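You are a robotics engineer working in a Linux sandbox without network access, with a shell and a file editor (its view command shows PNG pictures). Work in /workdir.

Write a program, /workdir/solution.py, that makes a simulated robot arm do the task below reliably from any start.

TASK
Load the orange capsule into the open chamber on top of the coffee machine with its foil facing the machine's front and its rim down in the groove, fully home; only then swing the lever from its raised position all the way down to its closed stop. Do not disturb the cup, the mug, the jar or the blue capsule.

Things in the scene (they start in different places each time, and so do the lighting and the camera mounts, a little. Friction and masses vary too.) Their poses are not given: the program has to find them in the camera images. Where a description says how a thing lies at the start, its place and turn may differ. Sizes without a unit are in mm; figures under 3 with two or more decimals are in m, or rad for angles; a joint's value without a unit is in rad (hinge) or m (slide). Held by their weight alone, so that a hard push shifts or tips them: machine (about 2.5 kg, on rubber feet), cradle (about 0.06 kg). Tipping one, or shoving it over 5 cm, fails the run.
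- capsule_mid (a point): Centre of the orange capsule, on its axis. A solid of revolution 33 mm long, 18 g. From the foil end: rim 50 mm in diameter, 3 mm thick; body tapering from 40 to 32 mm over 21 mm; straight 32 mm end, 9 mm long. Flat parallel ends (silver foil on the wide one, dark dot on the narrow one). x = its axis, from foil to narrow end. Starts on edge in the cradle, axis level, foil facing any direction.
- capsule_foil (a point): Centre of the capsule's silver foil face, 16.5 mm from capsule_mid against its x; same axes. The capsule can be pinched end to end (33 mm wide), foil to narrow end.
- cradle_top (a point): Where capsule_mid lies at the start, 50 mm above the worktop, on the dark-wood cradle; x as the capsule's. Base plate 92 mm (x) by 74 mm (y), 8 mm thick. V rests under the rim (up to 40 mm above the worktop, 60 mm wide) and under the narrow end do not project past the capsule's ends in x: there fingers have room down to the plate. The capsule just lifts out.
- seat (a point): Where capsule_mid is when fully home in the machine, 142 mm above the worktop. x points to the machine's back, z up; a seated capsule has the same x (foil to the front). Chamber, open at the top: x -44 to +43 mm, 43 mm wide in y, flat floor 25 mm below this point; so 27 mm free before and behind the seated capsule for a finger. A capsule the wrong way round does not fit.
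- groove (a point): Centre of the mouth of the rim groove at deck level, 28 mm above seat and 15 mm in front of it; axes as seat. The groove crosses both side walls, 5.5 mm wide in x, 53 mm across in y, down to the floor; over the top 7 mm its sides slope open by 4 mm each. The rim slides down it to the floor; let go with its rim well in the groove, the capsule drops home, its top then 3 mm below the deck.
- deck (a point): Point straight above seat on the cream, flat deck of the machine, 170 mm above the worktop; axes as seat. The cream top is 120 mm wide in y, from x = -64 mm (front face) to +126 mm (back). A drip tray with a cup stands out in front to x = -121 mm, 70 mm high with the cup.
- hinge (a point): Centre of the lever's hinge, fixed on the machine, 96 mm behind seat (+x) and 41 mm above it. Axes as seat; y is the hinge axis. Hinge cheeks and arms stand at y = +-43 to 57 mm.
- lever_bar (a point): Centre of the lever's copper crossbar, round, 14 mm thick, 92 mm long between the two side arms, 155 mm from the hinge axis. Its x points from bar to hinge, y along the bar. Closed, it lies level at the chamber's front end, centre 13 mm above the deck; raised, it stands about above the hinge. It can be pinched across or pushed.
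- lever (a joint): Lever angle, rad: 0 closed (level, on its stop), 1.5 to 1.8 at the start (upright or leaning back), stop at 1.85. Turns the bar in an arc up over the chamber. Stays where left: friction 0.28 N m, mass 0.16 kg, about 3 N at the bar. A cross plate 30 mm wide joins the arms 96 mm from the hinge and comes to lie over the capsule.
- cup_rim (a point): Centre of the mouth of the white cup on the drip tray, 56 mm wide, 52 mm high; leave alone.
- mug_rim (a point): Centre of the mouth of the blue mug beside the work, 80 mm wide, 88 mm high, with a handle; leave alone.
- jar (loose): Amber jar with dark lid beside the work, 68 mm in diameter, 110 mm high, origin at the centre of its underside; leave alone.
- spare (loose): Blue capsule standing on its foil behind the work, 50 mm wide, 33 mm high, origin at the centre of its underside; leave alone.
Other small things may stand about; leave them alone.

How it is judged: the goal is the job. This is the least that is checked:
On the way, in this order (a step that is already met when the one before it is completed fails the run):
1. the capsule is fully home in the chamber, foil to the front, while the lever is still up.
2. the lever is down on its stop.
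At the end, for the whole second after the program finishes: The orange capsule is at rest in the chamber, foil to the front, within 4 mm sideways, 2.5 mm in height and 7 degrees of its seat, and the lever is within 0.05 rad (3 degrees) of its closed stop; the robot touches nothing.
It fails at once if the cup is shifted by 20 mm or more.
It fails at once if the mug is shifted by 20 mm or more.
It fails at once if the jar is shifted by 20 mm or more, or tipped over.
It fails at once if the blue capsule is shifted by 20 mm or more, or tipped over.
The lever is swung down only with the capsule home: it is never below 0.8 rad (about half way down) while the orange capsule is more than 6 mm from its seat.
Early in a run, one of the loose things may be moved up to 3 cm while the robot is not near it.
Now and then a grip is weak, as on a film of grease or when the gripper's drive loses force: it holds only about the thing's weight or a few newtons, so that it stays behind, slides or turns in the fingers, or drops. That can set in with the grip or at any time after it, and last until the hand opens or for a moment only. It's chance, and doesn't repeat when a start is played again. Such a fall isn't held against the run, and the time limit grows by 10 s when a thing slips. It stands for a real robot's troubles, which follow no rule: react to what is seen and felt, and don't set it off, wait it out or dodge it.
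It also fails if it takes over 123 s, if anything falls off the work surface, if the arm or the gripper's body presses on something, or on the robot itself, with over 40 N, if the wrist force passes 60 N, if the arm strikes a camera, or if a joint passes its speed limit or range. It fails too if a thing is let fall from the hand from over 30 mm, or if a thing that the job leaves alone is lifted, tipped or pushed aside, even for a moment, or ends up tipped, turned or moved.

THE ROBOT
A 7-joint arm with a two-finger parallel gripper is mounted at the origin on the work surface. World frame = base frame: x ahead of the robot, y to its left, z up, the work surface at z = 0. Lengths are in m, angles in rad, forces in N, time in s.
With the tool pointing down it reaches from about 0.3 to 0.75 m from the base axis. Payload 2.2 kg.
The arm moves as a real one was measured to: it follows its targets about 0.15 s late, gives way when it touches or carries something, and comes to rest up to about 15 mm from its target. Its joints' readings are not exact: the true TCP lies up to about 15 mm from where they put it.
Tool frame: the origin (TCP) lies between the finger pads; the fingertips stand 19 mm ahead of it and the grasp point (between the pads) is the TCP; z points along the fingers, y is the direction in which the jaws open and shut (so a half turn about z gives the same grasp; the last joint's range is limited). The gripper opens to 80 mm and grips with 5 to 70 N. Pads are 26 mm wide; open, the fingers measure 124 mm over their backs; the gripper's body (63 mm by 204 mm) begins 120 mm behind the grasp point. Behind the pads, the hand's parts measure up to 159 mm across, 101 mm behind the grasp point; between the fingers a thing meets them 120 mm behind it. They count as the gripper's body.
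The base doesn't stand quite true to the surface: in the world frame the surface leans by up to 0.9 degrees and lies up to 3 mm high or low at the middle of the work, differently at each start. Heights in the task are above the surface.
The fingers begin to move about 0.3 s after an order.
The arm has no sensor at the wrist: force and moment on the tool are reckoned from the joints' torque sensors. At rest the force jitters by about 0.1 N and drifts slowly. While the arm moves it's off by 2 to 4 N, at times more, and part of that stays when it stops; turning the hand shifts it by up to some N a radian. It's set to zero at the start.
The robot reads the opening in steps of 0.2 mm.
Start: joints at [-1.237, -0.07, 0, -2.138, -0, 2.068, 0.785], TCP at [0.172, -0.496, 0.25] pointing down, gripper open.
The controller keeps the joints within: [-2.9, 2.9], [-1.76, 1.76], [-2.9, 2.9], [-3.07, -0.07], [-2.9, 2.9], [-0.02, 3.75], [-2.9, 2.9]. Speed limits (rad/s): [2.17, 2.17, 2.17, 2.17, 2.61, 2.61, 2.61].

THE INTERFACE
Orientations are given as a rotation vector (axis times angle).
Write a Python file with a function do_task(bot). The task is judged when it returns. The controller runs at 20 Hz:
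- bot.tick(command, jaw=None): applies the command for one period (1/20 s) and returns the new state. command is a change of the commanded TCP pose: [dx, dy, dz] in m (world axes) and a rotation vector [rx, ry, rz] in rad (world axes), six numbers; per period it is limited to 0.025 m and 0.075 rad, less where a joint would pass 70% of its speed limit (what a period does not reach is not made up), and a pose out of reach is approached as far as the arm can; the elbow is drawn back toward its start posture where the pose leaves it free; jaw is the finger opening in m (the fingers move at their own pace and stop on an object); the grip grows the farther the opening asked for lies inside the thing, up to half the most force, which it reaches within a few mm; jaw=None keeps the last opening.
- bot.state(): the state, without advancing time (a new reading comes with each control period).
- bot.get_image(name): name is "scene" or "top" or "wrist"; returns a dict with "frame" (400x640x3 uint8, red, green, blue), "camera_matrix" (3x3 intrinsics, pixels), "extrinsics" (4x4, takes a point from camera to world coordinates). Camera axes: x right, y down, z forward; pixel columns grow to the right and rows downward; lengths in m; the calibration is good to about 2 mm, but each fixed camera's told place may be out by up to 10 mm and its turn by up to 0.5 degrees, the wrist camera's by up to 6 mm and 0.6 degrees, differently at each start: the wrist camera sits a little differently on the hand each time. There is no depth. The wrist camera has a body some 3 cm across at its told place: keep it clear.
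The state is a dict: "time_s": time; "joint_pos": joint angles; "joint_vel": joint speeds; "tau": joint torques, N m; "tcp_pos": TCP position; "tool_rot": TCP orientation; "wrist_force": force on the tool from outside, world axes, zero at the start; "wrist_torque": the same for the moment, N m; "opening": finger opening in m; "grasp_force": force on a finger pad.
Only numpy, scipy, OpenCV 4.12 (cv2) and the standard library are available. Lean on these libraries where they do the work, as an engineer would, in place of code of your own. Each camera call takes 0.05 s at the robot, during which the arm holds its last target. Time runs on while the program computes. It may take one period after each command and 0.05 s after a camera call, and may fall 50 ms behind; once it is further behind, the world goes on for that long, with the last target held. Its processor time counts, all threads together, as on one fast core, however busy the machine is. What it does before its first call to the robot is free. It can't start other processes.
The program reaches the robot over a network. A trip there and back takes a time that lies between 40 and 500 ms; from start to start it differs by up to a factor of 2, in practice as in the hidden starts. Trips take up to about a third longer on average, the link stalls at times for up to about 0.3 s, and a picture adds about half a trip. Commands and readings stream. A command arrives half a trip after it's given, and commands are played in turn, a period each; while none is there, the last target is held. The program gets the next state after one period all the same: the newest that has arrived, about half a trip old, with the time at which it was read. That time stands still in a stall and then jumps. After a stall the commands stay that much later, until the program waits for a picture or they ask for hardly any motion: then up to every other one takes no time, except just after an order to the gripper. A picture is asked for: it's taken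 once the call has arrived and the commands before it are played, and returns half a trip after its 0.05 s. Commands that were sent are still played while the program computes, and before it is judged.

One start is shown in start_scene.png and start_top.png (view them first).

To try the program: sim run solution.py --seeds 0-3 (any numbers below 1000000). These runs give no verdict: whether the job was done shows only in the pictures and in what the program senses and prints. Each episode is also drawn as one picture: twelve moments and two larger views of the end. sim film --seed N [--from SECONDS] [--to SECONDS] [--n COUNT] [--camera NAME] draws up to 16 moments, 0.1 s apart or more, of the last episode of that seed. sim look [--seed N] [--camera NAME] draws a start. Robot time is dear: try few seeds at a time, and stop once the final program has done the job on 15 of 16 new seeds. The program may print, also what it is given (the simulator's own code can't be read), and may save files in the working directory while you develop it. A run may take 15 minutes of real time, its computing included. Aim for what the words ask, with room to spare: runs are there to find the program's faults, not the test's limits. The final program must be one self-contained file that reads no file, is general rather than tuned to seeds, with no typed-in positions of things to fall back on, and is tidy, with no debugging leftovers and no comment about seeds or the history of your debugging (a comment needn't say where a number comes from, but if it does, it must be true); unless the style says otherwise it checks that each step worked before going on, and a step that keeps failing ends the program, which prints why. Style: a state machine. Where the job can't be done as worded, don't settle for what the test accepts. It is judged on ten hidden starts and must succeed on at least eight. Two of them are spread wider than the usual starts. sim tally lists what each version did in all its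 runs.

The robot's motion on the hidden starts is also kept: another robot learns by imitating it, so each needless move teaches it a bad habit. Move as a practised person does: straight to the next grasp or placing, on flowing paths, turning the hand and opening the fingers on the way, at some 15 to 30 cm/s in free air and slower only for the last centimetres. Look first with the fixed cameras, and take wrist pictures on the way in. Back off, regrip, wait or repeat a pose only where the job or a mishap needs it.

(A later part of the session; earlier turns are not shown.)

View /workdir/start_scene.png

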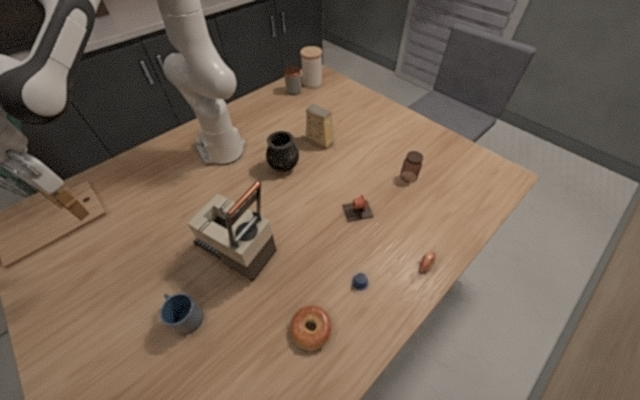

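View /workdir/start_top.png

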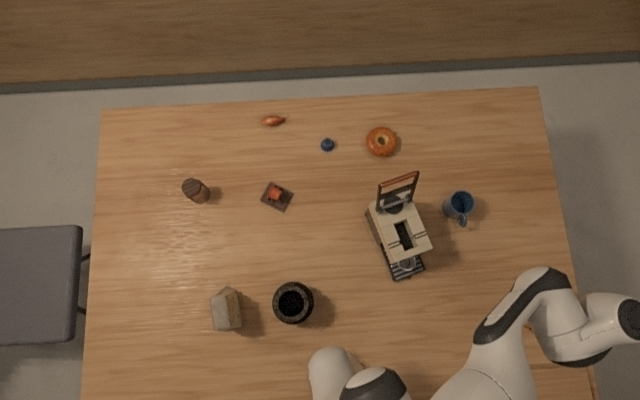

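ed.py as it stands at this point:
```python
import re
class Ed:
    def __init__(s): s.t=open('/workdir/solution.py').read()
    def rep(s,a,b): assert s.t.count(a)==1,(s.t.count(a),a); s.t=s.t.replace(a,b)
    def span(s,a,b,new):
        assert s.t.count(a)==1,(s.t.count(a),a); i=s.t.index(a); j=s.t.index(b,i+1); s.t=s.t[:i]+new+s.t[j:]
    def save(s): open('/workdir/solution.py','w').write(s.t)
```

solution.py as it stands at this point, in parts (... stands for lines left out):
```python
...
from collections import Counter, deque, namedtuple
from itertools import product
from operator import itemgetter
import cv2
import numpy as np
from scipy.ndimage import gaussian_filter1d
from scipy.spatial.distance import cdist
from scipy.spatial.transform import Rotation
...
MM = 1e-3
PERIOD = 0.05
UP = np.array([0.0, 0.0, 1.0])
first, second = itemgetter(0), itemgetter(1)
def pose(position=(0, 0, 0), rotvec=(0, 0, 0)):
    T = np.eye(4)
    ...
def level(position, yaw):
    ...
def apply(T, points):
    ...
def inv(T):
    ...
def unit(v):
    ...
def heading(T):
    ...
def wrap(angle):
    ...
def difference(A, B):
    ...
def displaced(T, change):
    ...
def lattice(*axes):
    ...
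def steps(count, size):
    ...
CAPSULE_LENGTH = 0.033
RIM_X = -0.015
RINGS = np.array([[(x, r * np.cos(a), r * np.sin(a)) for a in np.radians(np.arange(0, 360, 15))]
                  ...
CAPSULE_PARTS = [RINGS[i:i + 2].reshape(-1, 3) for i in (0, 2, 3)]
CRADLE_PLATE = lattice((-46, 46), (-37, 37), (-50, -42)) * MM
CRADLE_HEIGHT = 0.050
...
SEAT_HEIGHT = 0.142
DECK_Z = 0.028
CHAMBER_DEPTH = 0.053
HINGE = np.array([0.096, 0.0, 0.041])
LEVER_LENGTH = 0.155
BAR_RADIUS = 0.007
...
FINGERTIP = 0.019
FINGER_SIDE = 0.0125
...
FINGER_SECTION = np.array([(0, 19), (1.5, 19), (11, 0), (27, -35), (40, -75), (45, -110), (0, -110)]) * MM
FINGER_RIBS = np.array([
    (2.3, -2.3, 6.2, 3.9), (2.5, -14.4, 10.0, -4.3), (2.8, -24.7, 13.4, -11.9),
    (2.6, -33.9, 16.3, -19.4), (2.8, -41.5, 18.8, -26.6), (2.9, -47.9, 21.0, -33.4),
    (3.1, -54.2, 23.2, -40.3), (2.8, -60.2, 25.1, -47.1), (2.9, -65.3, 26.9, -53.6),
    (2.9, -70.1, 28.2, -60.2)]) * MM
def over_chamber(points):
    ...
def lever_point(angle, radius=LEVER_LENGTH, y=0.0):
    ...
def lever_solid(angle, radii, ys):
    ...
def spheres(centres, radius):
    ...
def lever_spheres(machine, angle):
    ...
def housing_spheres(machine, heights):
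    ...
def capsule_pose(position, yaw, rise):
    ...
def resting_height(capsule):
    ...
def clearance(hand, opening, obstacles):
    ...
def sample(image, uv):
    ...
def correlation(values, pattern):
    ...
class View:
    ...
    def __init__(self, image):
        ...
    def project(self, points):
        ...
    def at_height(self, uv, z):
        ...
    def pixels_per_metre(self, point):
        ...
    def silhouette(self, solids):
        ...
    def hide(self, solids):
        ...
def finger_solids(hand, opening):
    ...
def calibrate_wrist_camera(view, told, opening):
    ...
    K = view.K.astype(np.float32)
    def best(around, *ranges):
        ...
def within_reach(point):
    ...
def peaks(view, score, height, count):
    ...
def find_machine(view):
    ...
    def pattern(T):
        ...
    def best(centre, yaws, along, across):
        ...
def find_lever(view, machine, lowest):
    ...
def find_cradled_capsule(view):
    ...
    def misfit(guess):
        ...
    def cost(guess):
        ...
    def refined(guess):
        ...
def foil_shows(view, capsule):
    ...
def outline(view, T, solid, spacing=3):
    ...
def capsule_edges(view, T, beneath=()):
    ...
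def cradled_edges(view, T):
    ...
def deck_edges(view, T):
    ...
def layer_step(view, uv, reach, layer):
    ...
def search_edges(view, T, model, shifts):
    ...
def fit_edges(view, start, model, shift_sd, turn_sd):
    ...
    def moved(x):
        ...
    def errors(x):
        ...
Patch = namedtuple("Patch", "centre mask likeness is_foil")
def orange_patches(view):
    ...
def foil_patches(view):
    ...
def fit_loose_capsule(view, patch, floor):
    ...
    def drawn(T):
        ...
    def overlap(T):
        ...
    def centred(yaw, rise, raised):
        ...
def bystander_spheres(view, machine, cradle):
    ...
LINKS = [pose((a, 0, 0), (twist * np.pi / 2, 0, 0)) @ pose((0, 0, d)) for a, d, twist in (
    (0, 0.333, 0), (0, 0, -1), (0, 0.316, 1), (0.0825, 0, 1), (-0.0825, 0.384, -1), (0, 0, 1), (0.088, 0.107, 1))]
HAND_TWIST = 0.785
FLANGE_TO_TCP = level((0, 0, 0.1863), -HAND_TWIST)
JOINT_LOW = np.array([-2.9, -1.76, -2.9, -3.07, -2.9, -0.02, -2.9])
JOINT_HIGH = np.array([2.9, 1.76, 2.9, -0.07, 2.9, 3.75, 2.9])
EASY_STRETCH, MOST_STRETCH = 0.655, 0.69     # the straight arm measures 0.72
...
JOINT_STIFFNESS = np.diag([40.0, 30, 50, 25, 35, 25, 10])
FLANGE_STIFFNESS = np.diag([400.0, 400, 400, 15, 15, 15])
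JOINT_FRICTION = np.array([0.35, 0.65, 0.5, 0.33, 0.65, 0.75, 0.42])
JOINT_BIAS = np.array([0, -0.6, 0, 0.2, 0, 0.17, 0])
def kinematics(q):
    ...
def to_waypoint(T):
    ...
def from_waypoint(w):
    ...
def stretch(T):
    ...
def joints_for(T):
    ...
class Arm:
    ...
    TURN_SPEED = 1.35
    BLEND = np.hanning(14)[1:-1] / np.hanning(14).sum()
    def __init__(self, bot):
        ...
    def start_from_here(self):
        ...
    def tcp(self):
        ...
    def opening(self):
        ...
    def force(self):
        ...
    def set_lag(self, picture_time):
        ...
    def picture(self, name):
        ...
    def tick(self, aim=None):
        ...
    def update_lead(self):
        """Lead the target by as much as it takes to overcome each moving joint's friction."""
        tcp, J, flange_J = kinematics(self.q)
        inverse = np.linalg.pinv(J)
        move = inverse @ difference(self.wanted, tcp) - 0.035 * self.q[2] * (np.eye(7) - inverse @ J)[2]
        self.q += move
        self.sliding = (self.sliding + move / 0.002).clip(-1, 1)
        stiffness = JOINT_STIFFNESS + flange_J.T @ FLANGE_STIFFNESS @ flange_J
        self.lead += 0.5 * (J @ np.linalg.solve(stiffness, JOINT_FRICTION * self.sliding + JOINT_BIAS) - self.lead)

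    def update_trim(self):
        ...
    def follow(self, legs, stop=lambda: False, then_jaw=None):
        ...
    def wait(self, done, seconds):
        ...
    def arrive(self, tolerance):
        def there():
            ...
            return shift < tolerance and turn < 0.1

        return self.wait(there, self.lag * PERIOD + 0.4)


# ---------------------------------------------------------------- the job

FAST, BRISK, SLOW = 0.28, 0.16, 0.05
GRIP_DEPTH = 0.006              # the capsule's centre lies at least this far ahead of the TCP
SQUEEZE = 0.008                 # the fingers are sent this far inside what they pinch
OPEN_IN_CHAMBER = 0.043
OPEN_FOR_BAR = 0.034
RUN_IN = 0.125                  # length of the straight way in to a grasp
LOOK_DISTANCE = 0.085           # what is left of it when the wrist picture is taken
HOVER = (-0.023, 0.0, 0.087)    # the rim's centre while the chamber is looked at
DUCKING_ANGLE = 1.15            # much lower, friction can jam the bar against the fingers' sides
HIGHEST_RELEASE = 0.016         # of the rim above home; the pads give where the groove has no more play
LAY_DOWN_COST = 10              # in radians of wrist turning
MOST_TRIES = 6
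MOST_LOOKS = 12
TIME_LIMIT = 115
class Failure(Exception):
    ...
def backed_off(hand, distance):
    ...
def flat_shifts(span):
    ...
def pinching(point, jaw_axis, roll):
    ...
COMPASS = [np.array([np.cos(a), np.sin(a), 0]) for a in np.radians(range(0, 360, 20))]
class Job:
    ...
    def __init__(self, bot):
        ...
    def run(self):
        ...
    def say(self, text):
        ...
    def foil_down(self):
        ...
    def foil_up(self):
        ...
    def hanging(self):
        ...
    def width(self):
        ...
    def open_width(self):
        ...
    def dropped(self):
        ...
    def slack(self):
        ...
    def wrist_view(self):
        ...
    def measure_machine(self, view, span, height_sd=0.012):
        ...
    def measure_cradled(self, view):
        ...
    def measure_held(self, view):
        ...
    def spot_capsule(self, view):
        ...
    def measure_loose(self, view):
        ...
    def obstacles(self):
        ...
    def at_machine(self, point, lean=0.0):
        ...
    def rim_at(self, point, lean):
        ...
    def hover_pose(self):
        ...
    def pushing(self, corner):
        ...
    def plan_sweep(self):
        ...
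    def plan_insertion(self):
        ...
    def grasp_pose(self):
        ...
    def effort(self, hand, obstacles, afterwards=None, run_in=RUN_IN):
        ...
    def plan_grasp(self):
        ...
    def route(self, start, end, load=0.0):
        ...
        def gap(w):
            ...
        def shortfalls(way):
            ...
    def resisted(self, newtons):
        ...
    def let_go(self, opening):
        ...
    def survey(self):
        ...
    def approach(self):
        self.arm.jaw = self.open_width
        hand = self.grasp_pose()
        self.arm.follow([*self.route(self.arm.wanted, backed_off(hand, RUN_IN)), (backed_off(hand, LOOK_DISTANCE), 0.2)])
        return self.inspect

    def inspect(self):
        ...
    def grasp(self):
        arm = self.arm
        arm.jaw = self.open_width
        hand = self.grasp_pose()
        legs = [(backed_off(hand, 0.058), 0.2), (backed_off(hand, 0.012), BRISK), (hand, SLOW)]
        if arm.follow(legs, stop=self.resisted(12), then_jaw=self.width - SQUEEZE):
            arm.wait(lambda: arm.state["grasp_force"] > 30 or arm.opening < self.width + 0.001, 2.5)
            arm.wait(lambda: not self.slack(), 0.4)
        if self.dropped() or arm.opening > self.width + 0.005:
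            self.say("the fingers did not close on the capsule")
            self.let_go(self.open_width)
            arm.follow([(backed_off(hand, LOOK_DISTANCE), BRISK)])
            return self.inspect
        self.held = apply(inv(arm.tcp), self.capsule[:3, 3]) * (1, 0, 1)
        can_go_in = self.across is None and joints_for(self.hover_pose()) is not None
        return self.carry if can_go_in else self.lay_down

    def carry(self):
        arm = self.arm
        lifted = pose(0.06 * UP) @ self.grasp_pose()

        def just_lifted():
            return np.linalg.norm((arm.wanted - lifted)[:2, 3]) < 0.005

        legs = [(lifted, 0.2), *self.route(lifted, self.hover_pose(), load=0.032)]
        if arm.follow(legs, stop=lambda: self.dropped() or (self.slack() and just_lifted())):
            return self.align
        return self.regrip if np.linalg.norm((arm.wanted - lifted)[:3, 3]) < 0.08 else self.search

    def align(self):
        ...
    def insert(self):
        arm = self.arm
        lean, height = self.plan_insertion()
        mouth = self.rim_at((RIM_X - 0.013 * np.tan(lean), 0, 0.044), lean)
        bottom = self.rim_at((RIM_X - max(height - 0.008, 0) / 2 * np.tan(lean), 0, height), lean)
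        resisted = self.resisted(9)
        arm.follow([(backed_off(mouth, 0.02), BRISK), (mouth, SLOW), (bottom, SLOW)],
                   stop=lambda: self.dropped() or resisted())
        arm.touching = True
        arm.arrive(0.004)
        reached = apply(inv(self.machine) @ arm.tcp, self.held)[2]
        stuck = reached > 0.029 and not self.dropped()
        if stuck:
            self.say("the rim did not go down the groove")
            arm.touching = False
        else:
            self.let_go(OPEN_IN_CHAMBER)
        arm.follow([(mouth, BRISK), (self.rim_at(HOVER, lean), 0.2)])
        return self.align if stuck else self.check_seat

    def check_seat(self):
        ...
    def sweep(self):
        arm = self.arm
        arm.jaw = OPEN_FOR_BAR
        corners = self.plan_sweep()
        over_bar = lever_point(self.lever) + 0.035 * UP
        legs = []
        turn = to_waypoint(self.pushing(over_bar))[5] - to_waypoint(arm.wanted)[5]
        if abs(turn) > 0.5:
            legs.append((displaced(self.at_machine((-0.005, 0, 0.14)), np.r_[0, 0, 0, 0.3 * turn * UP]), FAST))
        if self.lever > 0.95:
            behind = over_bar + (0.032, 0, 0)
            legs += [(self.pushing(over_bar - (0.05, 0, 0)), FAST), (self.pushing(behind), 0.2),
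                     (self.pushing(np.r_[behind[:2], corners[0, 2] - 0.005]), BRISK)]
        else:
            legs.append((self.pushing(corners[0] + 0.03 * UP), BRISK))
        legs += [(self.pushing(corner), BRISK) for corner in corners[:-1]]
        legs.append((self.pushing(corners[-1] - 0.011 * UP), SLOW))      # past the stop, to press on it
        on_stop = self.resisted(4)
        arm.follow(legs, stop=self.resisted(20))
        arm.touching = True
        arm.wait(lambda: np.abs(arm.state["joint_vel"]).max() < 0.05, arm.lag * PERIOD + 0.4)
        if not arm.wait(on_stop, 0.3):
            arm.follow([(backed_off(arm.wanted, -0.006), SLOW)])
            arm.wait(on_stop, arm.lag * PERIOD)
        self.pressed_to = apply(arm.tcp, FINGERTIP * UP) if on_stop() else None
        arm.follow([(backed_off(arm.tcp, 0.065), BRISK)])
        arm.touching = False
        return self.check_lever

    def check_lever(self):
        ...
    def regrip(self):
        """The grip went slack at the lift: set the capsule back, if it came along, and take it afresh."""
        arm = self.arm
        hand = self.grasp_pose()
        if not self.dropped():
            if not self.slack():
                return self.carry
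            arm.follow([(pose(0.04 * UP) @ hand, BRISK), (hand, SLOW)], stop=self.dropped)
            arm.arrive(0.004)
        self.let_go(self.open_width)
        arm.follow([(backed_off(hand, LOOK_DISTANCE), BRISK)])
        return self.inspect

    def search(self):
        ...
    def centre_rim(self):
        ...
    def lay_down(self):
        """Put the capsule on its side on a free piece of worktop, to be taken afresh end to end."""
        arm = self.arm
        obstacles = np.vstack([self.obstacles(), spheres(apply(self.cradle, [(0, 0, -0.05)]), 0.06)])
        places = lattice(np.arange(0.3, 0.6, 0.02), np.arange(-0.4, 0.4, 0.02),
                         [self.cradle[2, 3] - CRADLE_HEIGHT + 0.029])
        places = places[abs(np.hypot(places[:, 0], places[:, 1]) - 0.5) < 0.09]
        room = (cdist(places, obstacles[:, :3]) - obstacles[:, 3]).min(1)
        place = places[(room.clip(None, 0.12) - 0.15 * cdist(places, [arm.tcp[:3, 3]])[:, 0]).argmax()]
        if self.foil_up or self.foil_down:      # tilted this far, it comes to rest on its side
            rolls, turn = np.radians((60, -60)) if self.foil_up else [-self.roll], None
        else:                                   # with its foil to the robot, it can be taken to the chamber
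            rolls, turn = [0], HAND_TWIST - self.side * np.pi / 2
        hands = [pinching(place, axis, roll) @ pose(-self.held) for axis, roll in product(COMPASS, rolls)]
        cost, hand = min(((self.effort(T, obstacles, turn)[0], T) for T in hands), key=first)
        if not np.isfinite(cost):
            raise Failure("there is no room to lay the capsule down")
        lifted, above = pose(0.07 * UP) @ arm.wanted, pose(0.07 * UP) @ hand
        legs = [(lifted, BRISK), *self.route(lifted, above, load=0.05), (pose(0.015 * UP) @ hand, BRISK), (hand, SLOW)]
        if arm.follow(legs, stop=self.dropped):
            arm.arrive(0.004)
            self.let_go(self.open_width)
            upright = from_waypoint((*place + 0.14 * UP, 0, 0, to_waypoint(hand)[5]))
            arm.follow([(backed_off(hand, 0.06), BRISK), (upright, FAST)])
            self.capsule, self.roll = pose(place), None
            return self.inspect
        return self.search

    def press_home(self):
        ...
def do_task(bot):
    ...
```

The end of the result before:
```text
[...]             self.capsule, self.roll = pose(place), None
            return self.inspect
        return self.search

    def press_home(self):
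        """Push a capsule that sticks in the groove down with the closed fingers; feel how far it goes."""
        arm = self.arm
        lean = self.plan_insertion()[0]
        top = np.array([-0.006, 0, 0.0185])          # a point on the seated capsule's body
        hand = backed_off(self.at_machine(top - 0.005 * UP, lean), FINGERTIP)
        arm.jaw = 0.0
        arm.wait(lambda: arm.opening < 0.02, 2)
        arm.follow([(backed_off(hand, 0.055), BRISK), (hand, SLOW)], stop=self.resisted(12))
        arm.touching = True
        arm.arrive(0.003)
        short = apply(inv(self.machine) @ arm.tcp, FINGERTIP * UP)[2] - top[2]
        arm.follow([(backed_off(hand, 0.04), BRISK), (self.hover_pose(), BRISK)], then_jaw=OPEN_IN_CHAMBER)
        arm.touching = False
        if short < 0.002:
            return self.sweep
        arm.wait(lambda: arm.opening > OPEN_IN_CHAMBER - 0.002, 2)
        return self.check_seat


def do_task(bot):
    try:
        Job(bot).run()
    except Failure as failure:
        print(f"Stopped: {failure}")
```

```bash
cd /workdir; python3 - <<'E'
from ed import *
e=Ed()
e.rep("reached > 0.029","reached > 0.025")
e.rep("        self.arm.follow([*self.route(self.arm.wanted, backed_off(hand, RUN_IN)), (backed_off(hand, LOOK_DISTANCE), 0.2)])\n","        legs = self.route(self.arm.wanted, backed_off(hand, RUN_IN))\n        self.arm.follow([*legs, (backed_off(hand, LOOK_DISTANCE), 0.2)])\n")
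e.rep("load=0.05), (pose(0.015","load=0.05),\n                (pose(0.015")
e.rep("            arm.follow([(pose(0.04 * UP) @ hand, BRISK), (hand, SLOW)], stop=self.dropped)","            slow_from = min(0.04, (arm.wanted - hand)[2, 3])\n            arm.follow([(pose(slow_from * UP) @ hand, BRISK), (hand, SLOW)], stop=self.dropped)")
e.rep("FAST, BRISK, SLOW = 0.28, 0.16, 0.05","FAST, QUICK, BRISK, SLOW = 0.28, 0.2, 0.16, 0.05")
for a in ("LOOK_DISTANCE), 0.2)","0.058), 0.2)","(lifted, 0.2)","lean), 0.2)","(behind), 0.2)"): e.rep(a,a.replace("0.2)","QUICK)"))
e.rep("        move = inverse @ difference(self.wanted, tcp) - 0.035 * self.q[2] * (np.eye(7) - inverse @ J)[2]\n","        elbow_drift = -0.035 * self.q[2] * (np.eye(7) - inverse @ J)[2]\n        move = inverse @ difference(self.wanted, tcp) + elbow_drift\n")
e.save()
import ast,re
t=e.t
for n in ast.walk(ast.parse(t)):
    for k in ([n.name] if isinstance(n,(ast.FunctionDef,ast.alias)) else [n.id] if isinstance(n,ast.Name) and isinstance(n.ctx,ast.Store) else []):
        if len(re.findall(r'\b%s\b'%k,t))<2: print('unused',k)
E
grep -n -i -e seed -e "dev\b" solution.py
cat > fin.sh <<'E'
sim run solution.py --seeds $1 | tee -a final.txt | python3 -c "
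import sys,re
t=re.sub(r'\n +([\d.]+) s  (\w+)(?=\n)',r' |\2',sys.stdin.read()); print(t.replace(' (forces smoothed over 0.04 s; joint_speed as a share of its limit)',''))"
E
bash fin.sh 100-107
```

```text
unused do_task
unused numpy
seed 100: ran (22.19 s, 0.3 s of it while the program computed)
  peaks: {'wrist_N': 10.0, 'joint_speed': 0.51}
  printed: |survey |approach |inspect |grasp |carry |align |insert |check_seat
     14.53 s  the capsule is in the groove, by eye +1 mm from home |sweep |check_lever
     20.75 s  done: the lever was felt to meet its stop, by eye at 0.02 rad
seed 101: ran (21.02 s, 0.29 s of it while the program computed)
  peaks: {'wrist_N': 7.68, 'joint_speed': 0.51}
  printed: |survey |approach |inspect |grasp |carry |align |insert |check_seat
     13.31 s  the capsule is in the groove, by eye +3 mm from home |sweep |check_lever
     19.59 s  done: the lever was felt to meet its stop, by eye at 0.02 rad
seed 102: ran (21.13 s, 0.28 s of it while the program computed)
  peaks: {'wrist_N': 7.66, 'joint_speed': 0.51}
  printed: |survey |approach |inspect |grasp |carry |regrip |carry |align |insert |check_seat
     13.53 s  the capsule is in the groove, by eye +3 mm from home |sweep |check_lever
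     19.73 s  done: the lever was felt to meet its stop, by eye at 0.04 rad
seed 103: ran (20.93 s, 0.3 s of it while the program computed)
  peaks: {'wrist_N': 8.68, 'joint_speed': 0.51}
  printed: |survey |approach |inspect |grasp |carry |align |insert |check_seat
     13.02 s  the capsule is in the groove, by eye -1 mm from home |sweep |check_lever
     19.50 s  done: the lever was felt to meet its stop, by eye at 0.01 rad
seed 104: ran (22.19 s, 0.31 s of it while the program computed)
  peaks: {'wrist_N': 11.8, 'joint_speed': 0.52}
  printed: |survey |approach |inspect |grasp |carry |align |insert |check_seat
     14.38 s  the capsule is in the groove, by eye +2 mm from home |sweep |check_lever
     20.73 s  done: the lever was felt to meet its stop, by eye at 0.01 rad
seed 105: ran (22.85 s, 0.33 s of it while the program computed)
  peaks: {'wrist_N': 12.41, 'joint_speed': 0.5}
  printed: |survey |approach |inspect |grasp |carry |align |insert |check_seat
     14.98 s  the capsule is in the groove, by eye +1 mm from home |sweep |check_lever
     21.39 s  done: the lever was felt to meet its stop, by eye at 0.02 rad
seed 106: ran (20.89 s, 0.22 s of it while the program computed)
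  peaks: {'wrist_N': 11.54, 'joint_speed': 0.49}
  printed: |survey |approach |inspect |grasp |carry |align |insert |check_seat
     13.17 s  the capsule is in the groove, by eye -0 mm from home |sweep |check_lever
     19.47 s  done: the lever was felt to meet its stop, by eye at 0.00 rad
seed 107: ran (23.51 s, 0.26 s of it while the program computed)
  peaks: {'wrist_N': 10.66, 'joint_speed': 0.48}
  printed: |survey |approach |inspect |grasp |carry |align |insert |check_seat
     15.57 s  the capsule is in the groove, by eye +1 mm from home |sweep |check_lever
     22.05 s  done: the lever was felt to meet its stop, by eye at 0.02 rad
seed 100 drawn, picture: /workdir/pics/film_83_100.png
seed 101 drawn, picture: /workdir/pics/film_83_101.png
seed 102 drawn, picture: /workdir/pics/film_83_102.png
seed 103 drawn, picture: /workdir/pics/film_83_103.png
seed 104 drawn, picture: /workdir/pics/film_83_104.png
seed 105 drawn, picture: /workdir/pics/film_83_105.png
seed 106 drawn, picture: /workdir/pics/film_83_106.png
seed 107 drawn, picture: /workdir/pics/film_83_107.png
8 run
```

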